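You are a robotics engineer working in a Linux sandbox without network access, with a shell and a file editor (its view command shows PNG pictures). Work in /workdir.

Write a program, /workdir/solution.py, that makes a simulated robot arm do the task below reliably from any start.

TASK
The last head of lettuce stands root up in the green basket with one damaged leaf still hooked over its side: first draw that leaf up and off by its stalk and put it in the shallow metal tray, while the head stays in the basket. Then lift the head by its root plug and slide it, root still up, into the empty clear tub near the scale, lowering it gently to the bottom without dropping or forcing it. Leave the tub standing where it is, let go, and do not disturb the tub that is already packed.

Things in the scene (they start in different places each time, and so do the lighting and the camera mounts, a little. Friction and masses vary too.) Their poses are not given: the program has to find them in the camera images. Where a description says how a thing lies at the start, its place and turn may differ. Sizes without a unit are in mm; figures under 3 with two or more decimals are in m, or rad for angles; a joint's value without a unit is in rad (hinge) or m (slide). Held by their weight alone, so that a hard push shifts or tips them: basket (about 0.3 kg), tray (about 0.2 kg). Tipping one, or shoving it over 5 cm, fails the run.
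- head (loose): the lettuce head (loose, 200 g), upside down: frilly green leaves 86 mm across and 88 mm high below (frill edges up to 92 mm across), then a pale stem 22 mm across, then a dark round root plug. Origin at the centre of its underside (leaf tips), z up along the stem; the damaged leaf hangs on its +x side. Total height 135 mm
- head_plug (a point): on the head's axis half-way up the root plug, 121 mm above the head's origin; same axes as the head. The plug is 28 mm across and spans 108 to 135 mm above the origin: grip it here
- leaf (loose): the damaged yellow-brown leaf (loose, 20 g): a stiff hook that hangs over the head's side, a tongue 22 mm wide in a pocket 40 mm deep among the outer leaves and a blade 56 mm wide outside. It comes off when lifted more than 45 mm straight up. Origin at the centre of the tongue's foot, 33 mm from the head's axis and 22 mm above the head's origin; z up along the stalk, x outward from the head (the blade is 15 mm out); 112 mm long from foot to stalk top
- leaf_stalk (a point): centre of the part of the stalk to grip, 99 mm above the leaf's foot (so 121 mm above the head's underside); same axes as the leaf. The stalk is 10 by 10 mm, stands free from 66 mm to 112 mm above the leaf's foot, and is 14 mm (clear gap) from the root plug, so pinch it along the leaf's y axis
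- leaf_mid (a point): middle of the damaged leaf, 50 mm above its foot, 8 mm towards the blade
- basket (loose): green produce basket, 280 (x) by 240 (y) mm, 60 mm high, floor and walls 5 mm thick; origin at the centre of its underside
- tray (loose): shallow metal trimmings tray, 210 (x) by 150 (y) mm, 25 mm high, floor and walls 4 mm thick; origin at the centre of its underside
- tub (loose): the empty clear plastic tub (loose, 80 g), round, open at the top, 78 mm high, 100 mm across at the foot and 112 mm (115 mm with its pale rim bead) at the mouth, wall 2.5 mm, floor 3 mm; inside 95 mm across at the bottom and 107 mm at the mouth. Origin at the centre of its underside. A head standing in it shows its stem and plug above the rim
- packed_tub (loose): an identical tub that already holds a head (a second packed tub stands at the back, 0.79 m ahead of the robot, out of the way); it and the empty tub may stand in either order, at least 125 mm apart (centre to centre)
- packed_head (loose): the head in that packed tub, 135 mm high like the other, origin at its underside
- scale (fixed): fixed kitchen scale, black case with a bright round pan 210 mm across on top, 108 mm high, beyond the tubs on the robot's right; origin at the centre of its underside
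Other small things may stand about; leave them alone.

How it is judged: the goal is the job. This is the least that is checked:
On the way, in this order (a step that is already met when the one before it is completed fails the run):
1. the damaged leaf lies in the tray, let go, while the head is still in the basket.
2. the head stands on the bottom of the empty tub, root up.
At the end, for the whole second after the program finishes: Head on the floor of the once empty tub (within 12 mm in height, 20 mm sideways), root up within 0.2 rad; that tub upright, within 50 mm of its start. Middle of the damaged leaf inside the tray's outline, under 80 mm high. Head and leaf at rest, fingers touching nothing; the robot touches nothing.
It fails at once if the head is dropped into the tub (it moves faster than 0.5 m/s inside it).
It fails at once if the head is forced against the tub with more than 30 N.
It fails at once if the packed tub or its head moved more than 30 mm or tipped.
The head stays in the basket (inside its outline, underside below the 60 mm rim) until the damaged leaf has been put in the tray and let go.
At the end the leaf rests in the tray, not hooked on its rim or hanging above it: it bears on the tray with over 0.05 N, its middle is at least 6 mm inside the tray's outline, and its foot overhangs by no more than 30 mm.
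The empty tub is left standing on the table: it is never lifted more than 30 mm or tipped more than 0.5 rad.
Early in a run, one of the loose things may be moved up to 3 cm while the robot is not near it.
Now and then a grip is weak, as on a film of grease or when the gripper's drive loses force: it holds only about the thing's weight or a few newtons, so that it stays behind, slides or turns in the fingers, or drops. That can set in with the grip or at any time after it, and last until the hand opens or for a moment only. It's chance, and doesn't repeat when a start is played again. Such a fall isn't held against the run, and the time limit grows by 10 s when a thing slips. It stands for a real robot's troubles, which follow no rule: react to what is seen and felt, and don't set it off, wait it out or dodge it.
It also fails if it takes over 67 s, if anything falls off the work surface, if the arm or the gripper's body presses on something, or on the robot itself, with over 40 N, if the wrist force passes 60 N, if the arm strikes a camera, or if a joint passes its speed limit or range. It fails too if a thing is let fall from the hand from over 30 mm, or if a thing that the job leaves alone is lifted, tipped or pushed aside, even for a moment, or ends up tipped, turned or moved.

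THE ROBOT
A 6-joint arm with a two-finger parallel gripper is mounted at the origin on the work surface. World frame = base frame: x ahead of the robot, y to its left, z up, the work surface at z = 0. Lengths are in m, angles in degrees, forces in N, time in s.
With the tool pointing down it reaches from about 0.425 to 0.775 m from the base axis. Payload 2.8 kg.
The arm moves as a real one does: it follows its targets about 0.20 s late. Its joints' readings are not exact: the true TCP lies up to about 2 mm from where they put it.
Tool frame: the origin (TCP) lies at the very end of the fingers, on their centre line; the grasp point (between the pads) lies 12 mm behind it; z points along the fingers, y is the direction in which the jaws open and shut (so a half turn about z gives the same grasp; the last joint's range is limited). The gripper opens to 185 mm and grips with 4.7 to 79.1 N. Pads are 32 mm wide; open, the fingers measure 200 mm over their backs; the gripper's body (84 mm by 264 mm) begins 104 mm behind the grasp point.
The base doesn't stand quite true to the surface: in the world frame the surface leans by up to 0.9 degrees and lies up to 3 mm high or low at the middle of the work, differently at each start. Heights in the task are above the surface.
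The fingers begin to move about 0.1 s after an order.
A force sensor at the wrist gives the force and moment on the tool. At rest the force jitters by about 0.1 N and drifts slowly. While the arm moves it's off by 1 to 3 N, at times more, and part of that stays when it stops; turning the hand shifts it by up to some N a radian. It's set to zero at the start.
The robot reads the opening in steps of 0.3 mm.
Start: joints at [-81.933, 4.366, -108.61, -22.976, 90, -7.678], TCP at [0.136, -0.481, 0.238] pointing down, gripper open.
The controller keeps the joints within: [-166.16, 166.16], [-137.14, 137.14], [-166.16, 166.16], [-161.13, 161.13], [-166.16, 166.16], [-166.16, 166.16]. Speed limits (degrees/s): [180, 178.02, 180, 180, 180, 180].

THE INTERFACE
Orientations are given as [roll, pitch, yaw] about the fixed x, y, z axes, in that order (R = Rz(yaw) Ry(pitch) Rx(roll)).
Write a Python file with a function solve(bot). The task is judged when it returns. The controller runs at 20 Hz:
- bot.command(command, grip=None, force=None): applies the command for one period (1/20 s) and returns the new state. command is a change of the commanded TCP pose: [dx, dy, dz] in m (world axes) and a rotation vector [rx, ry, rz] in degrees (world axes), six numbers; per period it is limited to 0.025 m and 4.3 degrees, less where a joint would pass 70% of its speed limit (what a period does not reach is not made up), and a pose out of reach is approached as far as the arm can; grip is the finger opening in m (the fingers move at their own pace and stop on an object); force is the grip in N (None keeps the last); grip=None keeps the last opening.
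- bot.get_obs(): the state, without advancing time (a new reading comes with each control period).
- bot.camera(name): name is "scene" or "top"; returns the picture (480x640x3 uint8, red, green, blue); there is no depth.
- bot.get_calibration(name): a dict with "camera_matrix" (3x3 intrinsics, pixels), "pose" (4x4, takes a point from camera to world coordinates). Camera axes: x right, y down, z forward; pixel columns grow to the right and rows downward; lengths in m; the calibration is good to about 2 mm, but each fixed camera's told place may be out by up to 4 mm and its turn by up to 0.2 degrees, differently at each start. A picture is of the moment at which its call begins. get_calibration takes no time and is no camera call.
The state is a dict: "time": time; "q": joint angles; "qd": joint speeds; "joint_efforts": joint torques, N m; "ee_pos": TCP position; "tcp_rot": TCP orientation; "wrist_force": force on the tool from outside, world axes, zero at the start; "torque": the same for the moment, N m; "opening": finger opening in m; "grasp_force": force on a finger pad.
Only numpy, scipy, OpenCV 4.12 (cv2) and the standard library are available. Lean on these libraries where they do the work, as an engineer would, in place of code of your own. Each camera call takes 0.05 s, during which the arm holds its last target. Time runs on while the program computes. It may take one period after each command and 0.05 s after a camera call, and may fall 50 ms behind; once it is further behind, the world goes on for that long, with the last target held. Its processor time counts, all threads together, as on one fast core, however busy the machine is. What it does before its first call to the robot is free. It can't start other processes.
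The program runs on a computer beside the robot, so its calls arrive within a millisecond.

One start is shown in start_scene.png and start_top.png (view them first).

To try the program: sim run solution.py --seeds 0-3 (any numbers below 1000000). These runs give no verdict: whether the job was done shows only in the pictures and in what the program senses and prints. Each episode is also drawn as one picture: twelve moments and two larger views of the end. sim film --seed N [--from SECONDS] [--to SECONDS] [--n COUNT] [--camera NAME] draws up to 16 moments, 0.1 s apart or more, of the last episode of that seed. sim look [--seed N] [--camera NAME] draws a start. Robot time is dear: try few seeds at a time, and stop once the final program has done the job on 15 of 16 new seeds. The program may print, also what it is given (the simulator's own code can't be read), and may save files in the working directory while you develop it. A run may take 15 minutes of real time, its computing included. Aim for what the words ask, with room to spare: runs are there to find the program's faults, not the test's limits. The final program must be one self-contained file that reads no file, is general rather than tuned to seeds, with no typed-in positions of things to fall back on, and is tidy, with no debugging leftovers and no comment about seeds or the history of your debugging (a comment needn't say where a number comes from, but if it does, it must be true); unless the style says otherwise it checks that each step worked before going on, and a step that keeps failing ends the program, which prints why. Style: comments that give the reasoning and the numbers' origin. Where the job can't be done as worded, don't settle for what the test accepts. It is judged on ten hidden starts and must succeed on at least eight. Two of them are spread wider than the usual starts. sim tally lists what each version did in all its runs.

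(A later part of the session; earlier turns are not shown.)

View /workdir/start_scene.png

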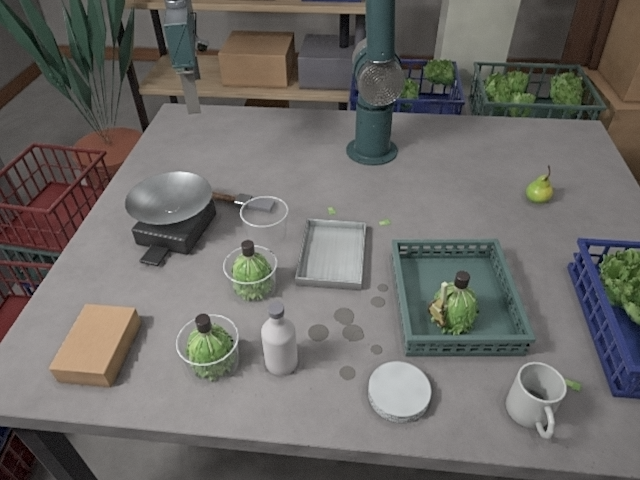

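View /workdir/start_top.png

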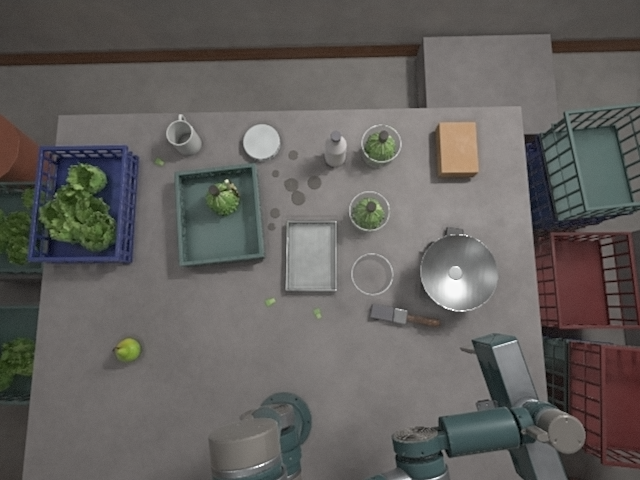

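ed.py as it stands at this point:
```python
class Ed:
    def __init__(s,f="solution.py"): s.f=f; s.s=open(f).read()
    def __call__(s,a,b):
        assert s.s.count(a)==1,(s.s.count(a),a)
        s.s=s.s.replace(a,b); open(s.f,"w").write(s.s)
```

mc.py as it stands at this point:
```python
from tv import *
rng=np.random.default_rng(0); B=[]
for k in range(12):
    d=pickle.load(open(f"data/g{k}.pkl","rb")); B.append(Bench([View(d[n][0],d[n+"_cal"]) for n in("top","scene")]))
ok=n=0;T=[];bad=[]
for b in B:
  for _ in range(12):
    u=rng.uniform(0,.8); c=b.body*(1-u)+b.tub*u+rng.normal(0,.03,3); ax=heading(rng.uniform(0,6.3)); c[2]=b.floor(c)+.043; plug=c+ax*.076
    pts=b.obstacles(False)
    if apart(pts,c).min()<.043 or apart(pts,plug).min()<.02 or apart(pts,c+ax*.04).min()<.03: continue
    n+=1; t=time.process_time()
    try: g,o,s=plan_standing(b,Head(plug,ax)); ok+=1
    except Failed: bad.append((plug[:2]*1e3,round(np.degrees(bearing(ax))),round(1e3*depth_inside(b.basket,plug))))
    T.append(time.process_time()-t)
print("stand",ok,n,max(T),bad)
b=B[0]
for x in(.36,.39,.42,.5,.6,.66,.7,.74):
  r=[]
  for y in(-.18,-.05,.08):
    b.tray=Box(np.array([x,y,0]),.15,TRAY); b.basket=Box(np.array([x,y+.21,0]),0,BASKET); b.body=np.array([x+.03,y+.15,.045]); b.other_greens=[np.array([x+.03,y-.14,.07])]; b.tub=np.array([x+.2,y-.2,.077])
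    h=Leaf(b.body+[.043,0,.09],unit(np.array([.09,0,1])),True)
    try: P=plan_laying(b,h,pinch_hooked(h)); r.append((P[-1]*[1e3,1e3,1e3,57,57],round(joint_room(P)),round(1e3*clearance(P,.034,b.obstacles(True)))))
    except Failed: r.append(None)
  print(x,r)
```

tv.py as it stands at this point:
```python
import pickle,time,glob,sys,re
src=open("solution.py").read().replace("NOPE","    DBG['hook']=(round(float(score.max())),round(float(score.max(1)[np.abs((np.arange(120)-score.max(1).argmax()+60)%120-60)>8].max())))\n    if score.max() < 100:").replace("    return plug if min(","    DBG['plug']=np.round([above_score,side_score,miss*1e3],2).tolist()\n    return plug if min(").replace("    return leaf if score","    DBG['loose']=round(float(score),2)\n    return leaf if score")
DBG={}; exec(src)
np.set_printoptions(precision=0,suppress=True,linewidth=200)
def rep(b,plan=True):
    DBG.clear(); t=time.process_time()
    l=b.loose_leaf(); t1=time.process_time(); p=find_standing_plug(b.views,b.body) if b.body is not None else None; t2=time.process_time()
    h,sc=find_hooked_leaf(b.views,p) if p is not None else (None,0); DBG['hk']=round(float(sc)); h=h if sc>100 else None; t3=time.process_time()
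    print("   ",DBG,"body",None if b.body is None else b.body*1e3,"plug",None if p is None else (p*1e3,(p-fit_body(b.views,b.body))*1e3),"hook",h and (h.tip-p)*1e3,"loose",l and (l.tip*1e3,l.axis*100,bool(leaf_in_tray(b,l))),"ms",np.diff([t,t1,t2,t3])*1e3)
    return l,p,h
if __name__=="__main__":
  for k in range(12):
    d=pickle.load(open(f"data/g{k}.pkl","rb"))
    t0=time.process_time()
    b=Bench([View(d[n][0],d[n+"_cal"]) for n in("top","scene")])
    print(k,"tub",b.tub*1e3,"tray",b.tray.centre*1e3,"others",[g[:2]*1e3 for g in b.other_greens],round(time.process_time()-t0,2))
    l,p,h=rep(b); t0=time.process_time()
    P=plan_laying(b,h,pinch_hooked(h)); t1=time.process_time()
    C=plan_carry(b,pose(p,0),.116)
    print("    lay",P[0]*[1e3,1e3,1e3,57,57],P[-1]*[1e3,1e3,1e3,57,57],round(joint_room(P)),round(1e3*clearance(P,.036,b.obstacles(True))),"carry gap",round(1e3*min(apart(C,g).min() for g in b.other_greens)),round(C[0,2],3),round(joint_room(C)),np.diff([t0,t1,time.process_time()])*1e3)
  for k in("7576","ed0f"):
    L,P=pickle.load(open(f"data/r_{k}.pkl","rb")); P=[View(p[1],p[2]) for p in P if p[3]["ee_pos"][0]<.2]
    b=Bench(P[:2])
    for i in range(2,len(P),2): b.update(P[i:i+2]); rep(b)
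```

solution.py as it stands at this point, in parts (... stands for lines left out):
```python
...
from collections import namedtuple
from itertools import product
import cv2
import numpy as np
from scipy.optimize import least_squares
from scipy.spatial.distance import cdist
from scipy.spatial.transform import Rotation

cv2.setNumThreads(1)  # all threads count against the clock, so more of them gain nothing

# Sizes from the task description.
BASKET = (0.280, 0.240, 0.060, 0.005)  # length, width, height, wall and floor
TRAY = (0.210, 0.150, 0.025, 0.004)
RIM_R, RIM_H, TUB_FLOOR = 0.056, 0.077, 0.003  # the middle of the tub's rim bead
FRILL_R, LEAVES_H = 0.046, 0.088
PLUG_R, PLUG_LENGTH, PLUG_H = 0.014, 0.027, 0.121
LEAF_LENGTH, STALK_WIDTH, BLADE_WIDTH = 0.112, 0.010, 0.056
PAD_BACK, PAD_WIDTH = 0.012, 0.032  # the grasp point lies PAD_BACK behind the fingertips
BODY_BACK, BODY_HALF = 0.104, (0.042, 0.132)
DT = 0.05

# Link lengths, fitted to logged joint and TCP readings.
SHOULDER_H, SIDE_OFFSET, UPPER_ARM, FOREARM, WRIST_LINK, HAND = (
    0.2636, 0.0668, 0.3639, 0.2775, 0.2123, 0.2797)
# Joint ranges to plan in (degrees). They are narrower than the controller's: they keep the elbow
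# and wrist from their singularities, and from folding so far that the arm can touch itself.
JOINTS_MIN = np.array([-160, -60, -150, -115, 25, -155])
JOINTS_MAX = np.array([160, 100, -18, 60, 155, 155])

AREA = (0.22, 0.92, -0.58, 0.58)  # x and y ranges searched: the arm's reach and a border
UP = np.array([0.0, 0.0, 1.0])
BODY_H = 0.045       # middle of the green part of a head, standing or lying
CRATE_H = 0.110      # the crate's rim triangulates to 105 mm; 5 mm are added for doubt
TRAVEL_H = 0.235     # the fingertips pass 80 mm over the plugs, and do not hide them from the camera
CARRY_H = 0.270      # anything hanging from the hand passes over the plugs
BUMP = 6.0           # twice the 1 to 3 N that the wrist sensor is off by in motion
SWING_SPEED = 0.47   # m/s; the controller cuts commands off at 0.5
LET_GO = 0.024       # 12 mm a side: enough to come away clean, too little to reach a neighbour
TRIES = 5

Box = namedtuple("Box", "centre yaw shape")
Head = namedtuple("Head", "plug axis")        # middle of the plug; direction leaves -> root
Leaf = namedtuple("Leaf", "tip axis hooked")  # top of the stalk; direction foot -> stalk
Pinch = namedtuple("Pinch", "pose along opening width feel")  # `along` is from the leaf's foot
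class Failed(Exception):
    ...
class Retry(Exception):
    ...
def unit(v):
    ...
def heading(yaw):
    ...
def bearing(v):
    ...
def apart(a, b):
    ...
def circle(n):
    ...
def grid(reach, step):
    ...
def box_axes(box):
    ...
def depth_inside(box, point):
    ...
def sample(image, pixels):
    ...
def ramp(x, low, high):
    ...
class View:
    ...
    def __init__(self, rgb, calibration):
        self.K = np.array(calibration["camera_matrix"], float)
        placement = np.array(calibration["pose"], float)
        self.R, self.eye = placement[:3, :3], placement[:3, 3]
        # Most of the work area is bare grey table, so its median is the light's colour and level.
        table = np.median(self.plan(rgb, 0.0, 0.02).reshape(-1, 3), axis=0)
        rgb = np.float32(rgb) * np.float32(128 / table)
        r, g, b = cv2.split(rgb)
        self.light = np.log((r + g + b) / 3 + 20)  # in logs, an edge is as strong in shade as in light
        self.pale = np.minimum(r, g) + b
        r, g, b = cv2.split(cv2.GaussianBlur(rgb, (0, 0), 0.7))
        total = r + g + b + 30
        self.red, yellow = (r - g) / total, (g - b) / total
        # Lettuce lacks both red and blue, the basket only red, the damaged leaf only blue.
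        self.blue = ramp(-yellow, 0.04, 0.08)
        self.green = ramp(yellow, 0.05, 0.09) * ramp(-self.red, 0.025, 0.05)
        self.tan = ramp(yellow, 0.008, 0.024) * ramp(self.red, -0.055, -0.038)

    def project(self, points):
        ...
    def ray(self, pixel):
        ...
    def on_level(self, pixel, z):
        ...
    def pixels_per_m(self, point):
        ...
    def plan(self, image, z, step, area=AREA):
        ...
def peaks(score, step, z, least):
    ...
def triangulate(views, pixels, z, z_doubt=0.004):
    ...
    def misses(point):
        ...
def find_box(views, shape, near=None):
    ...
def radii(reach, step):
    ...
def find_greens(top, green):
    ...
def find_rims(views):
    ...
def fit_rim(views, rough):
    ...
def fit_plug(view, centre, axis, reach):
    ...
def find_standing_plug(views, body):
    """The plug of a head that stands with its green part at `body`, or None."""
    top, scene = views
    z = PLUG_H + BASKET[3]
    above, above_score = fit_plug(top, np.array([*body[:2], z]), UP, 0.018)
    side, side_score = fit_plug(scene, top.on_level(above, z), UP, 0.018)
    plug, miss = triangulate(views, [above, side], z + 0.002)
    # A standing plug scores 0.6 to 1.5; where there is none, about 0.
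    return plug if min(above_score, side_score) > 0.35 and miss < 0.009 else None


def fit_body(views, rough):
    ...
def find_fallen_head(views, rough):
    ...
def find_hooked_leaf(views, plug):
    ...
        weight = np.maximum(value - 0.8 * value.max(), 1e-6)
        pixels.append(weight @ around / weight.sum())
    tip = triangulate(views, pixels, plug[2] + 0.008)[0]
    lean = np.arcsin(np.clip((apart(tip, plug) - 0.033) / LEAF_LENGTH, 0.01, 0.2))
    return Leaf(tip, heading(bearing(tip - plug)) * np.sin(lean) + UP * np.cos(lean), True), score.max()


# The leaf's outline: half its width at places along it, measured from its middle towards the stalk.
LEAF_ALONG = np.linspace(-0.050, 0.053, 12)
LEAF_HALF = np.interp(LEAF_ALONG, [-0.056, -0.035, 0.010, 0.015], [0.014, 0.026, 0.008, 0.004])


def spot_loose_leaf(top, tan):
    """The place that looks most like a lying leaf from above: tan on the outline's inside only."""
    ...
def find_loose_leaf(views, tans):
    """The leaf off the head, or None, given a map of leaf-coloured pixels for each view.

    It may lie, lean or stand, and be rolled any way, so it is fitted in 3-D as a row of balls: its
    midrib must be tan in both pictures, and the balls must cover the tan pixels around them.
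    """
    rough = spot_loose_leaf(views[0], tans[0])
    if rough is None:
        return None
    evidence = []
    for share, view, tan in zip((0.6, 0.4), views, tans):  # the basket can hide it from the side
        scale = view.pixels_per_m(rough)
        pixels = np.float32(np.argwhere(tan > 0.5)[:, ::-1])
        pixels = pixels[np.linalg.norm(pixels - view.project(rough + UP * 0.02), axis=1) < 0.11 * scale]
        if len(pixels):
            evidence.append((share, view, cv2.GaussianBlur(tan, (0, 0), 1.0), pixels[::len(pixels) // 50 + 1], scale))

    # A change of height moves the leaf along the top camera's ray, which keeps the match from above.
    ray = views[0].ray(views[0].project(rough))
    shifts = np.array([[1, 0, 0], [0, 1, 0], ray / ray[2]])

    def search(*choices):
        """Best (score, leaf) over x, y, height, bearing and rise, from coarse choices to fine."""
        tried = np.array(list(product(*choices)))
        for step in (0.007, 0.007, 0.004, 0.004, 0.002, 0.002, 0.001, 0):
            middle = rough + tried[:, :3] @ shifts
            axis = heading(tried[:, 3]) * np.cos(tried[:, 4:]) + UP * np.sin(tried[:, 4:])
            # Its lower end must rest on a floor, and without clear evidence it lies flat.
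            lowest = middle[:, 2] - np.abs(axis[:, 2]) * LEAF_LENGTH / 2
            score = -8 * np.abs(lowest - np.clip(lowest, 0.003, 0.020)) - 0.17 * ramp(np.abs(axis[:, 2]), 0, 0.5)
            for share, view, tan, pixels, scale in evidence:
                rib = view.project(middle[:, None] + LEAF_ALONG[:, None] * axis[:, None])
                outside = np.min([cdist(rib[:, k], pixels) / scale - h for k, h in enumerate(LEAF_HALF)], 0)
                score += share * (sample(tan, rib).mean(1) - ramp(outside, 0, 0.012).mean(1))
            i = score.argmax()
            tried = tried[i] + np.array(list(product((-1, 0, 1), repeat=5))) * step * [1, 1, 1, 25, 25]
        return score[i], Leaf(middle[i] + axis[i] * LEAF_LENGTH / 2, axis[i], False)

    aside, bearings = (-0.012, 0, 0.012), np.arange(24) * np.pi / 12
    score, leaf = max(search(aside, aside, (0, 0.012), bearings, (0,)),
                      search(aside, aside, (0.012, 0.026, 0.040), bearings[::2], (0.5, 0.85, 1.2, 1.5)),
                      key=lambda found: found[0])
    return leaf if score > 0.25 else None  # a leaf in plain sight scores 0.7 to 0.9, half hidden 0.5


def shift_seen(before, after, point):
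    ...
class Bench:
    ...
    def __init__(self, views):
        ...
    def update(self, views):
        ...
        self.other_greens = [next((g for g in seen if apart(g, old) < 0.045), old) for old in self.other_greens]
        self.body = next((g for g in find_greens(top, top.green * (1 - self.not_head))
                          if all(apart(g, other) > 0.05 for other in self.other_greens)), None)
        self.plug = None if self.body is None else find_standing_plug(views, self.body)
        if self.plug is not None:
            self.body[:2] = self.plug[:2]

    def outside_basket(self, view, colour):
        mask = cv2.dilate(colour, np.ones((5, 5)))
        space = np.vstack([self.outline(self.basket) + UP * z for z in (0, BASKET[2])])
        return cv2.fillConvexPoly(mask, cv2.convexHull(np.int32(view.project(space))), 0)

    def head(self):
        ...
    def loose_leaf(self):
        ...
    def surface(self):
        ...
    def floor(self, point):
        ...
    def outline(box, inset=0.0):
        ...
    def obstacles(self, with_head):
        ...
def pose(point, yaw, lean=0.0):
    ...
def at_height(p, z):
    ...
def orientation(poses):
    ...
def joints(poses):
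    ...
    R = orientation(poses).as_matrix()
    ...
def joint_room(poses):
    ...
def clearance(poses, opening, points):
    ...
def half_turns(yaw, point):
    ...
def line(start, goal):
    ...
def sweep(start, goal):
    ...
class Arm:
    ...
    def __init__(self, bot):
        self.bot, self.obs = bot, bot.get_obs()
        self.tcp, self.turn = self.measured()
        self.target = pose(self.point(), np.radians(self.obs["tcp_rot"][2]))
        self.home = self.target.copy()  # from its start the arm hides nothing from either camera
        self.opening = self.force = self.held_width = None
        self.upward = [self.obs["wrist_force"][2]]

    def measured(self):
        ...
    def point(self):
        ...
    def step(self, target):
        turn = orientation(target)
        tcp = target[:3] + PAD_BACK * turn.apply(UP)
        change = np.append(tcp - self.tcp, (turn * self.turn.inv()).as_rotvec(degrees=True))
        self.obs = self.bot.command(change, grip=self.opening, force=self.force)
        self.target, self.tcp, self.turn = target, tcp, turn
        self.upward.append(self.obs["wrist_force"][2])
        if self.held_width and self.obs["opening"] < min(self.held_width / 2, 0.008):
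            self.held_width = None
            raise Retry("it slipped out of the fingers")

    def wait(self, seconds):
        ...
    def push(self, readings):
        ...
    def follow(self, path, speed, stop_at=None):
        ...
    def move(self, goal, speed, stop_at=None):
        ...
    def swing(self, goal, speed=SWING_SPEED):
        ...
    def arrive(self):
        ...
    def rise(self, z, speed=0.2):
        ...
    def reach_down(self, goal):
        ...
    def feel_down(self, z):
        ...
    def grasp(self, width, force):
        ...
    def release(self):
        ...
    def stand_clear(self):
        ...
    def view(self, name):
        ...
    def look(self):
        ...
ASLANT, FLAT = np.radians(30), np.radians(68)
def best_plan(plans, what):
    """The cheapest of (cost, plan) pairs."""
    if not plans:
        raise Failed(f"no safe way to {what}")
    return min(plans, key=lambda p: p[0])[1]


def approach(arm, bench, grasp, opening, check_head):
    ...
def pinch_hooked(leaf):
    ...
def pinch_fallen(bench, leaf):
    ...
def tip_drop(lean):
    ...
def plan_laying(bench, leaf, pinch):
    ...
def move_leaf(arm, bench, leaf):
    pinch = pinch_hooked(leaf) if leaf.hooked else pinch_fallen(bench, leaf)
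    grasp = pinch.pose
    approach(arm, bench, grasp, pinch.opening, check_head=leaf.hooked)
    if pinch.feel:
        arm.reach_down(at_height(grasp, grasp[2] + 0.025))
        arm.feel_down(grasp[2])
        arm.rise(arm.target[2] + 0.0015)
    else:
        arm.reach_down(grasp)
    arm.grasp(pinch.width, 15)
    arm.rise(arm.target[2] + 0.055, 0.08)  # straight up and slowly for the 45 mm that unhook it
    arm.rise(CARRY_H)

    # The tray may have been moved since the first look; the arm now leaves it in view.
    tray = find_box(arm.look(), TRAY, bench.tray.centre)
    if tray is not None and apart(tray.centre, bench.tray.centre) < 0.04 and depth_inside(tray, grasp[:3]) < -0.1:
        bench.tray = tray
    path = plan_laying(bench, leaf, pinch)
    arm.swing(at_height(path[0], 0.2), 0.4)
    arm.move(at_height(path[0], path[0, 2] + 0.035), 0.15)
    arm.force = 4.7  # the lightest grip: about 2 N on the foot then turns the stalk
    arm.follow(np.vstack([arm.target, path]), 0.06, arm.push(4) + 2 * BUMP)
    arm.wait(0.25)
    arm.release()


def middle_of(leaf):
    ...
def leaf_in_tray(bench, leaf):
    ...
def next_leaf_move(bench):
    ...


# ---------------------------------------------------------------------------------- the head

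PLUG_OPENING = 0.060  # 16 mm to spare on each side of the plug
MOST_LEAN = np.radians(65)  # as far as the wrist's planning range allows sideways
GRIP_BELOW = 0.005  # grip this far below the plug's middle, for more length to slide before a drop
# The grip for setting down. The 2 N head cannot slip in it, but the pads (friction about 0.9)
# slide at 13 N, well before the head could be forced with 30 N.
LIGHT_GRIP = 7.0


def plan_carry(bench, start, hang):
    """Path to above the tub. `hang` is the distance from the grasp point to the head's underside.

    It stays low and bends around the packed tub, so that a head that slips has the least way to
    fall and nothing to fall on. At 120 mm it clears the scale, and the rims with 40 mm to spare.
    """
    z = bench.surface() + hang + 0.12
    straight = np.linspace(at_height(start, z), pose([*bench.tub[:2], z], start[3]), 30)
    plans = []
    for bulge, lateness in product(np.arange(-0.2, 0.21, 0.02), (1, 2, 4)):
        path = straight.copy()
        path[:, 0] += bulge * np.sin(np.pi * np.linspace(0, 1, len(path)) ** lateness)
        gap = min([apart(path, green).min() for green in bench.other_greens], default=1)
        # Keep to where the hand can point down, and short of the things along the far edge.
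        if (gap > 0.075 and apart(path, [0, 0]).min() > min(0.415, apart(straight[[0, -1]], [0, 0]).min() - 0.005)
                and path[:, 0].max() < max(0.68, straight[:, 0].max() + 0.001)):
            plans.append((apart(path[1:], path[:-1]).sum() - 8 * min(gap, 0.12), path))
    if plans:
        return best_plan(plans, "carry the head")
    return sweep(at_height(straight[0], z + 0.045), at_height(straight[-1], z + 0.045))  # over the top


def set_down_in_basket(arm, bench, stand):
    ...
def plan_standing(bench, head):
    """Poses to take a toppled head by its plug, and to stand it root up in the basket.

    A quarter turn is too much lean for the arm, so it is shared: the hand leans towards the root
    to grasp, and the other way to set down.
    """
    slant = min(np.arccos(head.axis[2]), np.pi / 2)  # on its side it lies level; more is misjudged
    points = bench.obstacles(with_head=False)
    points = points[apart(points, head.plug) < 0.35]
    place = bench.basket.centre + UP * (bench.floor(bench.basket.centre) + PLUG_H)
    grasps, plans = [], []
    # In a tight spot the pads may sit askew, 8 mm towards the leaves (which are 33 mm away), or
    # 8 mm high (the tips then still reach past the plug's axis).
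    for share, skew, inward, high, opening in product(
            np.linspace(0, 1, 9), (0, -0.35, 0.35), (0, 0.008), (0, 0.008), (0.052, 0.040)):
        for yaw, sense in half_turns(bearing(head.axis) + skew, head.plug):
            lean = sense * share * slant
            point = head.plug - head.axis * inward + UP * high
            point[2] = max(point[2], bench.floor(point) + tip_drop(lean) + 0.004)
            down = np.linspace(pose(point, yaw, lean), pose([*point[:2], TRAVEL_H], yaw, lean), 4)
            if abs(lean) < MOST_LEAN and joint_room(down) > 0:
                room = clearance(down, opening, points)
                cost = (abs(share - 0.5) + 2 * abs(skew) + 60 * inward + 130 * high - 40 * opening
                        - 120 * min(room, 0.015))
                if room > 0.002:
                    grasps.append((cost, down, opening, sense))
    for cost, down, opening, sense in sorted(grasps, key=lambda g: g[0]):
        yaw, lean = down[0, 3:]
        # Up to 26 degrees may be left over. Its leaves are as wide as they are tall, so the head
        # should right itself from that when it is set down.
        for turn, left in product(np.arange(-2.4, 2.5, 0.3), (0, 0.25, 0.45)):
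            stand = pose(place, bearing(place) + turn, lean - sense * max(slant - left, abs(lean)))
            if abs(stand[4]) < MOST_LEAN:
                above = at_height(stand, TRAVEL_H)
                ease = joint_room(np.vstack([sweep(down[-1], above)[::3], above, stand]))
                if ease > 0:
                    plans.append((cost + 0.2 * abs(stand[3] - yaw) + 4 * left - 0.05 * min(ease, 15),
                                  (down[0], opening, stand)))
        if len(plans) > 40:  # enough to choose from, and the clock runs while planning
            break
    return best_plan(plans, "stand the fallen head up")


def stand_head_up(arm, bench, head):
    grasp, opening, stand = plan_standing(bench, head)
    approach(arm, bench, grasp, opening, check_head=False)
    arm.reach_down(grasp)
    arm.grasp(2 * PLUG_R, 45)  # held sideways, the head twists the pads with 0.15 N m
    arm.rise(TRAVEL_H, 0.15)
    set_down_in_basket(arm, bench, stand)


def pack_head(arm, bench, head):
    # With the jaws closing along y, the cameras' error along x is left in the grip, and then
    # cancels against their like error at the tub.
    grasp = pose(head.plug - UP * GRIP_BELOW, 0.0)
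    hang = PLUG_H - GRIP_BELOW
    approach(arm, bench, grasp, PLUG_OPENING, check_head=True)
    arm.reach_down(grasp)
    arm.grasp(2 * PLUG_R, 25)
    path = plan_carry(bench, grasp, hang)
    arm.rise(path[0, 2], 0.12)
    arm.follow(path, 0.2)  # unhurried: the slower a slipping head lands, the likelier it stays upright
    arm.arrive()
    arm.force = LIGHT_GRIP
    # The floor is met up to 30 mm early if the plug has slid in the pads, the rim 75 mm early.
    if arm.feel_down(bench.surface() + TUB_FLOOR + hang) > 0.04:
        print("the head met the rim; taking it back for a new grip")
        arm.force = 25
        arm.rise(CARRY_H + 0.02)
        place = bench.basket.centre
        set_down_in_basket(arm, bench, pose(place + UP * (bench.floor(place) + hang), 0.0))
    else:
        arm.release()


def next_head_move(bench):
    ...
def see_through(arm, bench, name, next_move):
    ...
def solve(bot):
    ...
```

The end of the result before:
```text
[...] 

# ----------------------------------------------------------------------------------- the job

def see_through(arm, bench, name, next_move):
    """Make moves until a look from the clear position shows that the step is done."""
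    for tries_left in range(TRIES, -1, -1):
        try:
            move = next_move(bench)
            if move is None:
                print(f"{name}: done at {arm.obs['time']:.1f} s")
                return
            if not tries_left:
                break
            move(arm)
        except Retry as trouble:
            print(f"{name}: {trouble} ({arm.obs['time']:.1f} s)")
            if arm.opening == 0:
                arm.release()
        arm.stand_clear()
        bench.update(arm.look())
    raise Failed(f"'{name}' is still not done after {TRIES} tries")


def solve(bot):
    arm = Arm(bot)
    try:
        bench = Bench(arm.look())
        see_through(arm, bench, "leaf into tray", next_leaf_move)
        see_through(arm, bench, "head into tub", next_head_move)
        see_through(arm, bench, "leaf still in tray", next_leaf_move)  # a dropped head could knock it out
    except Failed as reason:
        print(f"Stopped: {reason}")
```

```bash
cd /workdir; python3 - <<'E'
from ed import Ed
R=Ed()
R("FRILL_R, LEAVES_H = 0.046, 0.088\n","FRILL_R = 0.046\n")
R("DT = 0.05\n","DT, TIME_LIMIT, TIME_PER_SLIP = 0.05, 67.0, 10.0  # s\n")
R("# Sizes from the task description.","# Figures from the task description.")
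R("CARRY_H = 0.270      # anything hanging from the hand passes over the plugs\n",
  "LEAF_CARRY_H = 0.270  # a leaf hanging 100 mm below the grasp passes 30 mm over the plugs\nHEAD_CARRY_H = 0.290  # a head hanging 121 mm below it does the same\n")
R("arm.rise(CARRY_H)","arm.rise(LEAF_CARRY_H)")
R("arm.rise(CARRY_H + 0.02)","arm.rise(HEAD_CARRY_H)")
s=R.s
a=s.index("BODY_H = 0.045"); b=s.index("\nBox = ")
blk=s[a:b]; new=""
for l in blk.splitlines():
    if "#" in l: c,m=l.split("#",1); l=c.rstrip().ljust(22)+"#"+m
    new+=l+"\n"
R(blk,new)
R("[above, side], z + 0.002)","[above, side], z)")
R("# A standing plug scores 0.6 to 1.5; where there is none, about 0.","# A standing plug scores 0.55 to 1.5; from above, a lying head scores below 0.")
R("scores 0.7 to 0.9, half hidden 0.5","scores 0.6 to 0.9, half hidden 0.5")
R("# The leaf's outline: half its width at places along it, measured from its middle towards the stalk.",
  "# The leaf's outline, from its given widths and its look in the pictures: half its width at places\n# along it, counted from its middle towards the stalk.")
R('''        # Lettuce lacks both red and blue, the basket only red, the damaged leaf only blue.
        self.blue = ramp(-yellow, 0.04, 0.08)
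''','''        # Lettuce lacks both red and blue, the basket only red, the damaged leaf only blue. The
        # thresholds were set on pictures under different lights.
''')
R("-0.055, -0.038)\n","-0.055, -0.038)\n        self.blue = ramp(-yellow, 0.04, 0.08)\n")
R('''The 2 N head cannot slip in it, but the pads (friction about 0.9)
# slide at 13 N, well before''','''The pads (measured friction about 0.9) then slide at 13 N: six times
# the head's weight, but well before''')
# tub re-check
R('''    def outside_basket(self''','''    def recheck_tub(self, views):
        """Follow the tub if it was moved. The arm may hide part of the rim, so small changes are ignored."""
        for rim in find_rims(views):
            if 0.010 < apart(rim, self.tub) < 0.05:
                tub = fit_rim(views, rim)
                if apart(tub, self.tub) > 0.006:
                    self.tub = tub
                return

    def outside_basket(self''')
R('''def plan_carry(bench, start, hang):
    """Path to above the tub. `hang` is the distance from the grasp point to the head's underside.

    It stays low and bends around the packed tub, so that a head that slips has the least way to
    fall and nothing to fall on. At 120 mm it clears the scale, and the rims with 40 mm to spare.
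    """
    z = bench.surface() + hang + 0.12
    straight = np.linspace(at_height(start, z), pose([*bench.tub[:2], z], start[3]), 30)
''','''def plan_carry(bench, start):
    """Level path to above the tub.

    It stays low and bends around the packed tub, so that a head that slips has the least way to
    fall and nothing to fall on. Head and tub overlap below a gap of 103 mm between their axes;
    head and packed plug touch at 60 mm.
    """
    straight = np.linspace(start, pose([*bench.tub[:2], start[2]], start[3]), 30)
''')
R("    return sweep(at_height(straight[0], z + 0.045), at_height(straight[-1], z + 0.045))  # over the top\n",
"    return sweep(at_height(start, HEAD_CARRY_H), at_height(straight[-1], HEAD_CARRY_H))  # over the top\n")
R('''    path = plan_carry(bench, grasp, hang)
    arm.rise(path[0, 2], 0.12)
''','''    arm.rise(bench.surface() + hang + 0.12, 0.12)  # clears the scale, and the rims by 40 mm
    bench.recheck_tub(arm.look())
    path = plan_carry(bench, arm.target)
    arm.rise(path[0, 2], 0.12)
''')
R("    hang = PLUG_H - GRIP_BELOW\n","    hang = PLUG_H - GRIP_BELOW  # from the grasp point down to the head's underside\n")
# stand-up carry height
R("    grasps, plans = [], []\n","    height = TRAVEL_H if depth_inside(bench.basket, head.plug) > 0 else HEAD_CARRY_H  # no tubs to pass, or some\n    grasps, plans = [], []\n")
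R("pose([*point[:2], TRAVEL_H], yaw, lean), 4)","pose([*point[:2], height], yaw, lean), 4)")
R("above = at_height(stand, TRAVEL_H)","above = at_height(stand, height)")
R("(down[0], opening, stand)))","(down[0], opening, height, stand)))")
R("grasp, opening, stand = plan_standing","grasp, opening, height, stand = plan_standing")
R("    arm.rise(TRAVEL_H, 0.15)\n","    arm.rise(height, 0.15)\n")
R('"""Poses to take a toppled head by its plug, and to stand it root up in the basket.','"""(grasp, opening, carrying height, last pose) to stand a toppled head root up in the basket.')
R("# The tray may have been moved since the first look; the arm now leaves it in view.","# The tray may have been moved since the first look. A fit is trusted unless the hand is over it.")
R("< 0.04 and depth_inside(tray, grasp[:3]) < -0.1:","< 0.045 and depth_inside(tray, grasp[:3]) < -0.06:")
R('''    """The cheapest of (cost, plan) pairs."""''','''    """The cheapest of (cost, plan) pairs.

    Unsafe plans never get here. The costs are hand-set and only rank the rest: room to spare
    counts for most, up to a cap, and then plainness (no lean, no skew, little turning).
    """''')
# time awareness
R("        self.upward = [self.obs","        self.slips = 0\n        self.upward = [self.obs")
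R("            self.held_width = None\n            raise","            self.held_width, self.slips = None, self.slips + 1\n            raise")
R('''                break
            move(arm)
''','''                break
            # A move takes 12 s at the least; better to stop than to be cut off with a full hand.
            if arm.obs["time"] + 12 > TIME_LIMIT + TIME_PER_SLIP * arm.slips:
                raise Failed(f"'{name}' is not done, and there is no time for another try")
            move(arm)
''')
t=Ed("mc.py"); t("g,o,s=plan","g,o,hh,s=plan")
t=Ed("tv.py"); t("C=plan_carry(b,pose(p,0),.116)","C=plan_carry(b,pose([*p[:2],.236],0))")
E
python3 mc.py | head -1 | sed 's/array//g'; python3 tv.py | grep -c lay; python3 -m pyflakes solution.py 2>/dev/null; awk 'length>120' solution.py; sim run solution.py --seeds 100-103
```

```text
stand 28 29 0.15352003000000014 [(([380.,  16.]), 172, -192)]
12
seed 100: ran (35.41 s, 0.71 s of it while the program computed)
  peaks (forces smoothed over 0.04 s; joint_speed as a share of its limit): {'wrist_N': 9.52, 'joint_speed': 0.33}
  printed:
    leaf into tray: done at 16.1 s
    head into tub: done at 33.8 s
    leaf still in tray: done at 33.8 s
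seed 101: ran (35.79 s, 0.79 s of it while the program computed)
  peaks (forces smoothed over 0.04 s; joint_speed as a share of its limit): {'wrist_N': 7.69, 'joint_speed': 0.3}
  printed:
    leaf into tray: done at 16.2 s
    head into tub: done at 34.2 s
    leaf still in tray: done at 34.2 s
seed 102: ran (34.16 s, 0.76 s of it while the program computed)
  peaks (forces smoothed over 0.04 s; joint_speed as a share of its limit): {'wrist_N': 6.04, 'joint_speed': 0.35}
  printed:
    leaf into tray: done at 15.8 s
    head into tub: done at 32.5 s
    leaf still in tray: done at 32.5 s
seed 103: ran (32.87 s, 0.82 s of it while the program computed)
  peaks (forces smoothed over 0.04 s; joint_speed as a share of its limit): {'wrist_N': 6.94, 'joint_speed': 0.49}
  printed:
    leaf into tray: done at 15.3 s
    head into tub: done at 31.3 s
    leaf still in tray: done at 31.3 s
seed 100 drawn, picture: /workdir/pics/film_41_100.png
seed 101 drawn, picture: /workdir/pics/film_41_101.png
seed 102 drawn, picture: /workdir/pics/film_41_102.png
seed 103 drawn, picture: /workdir/pics/film_41_103.png
4 run
```

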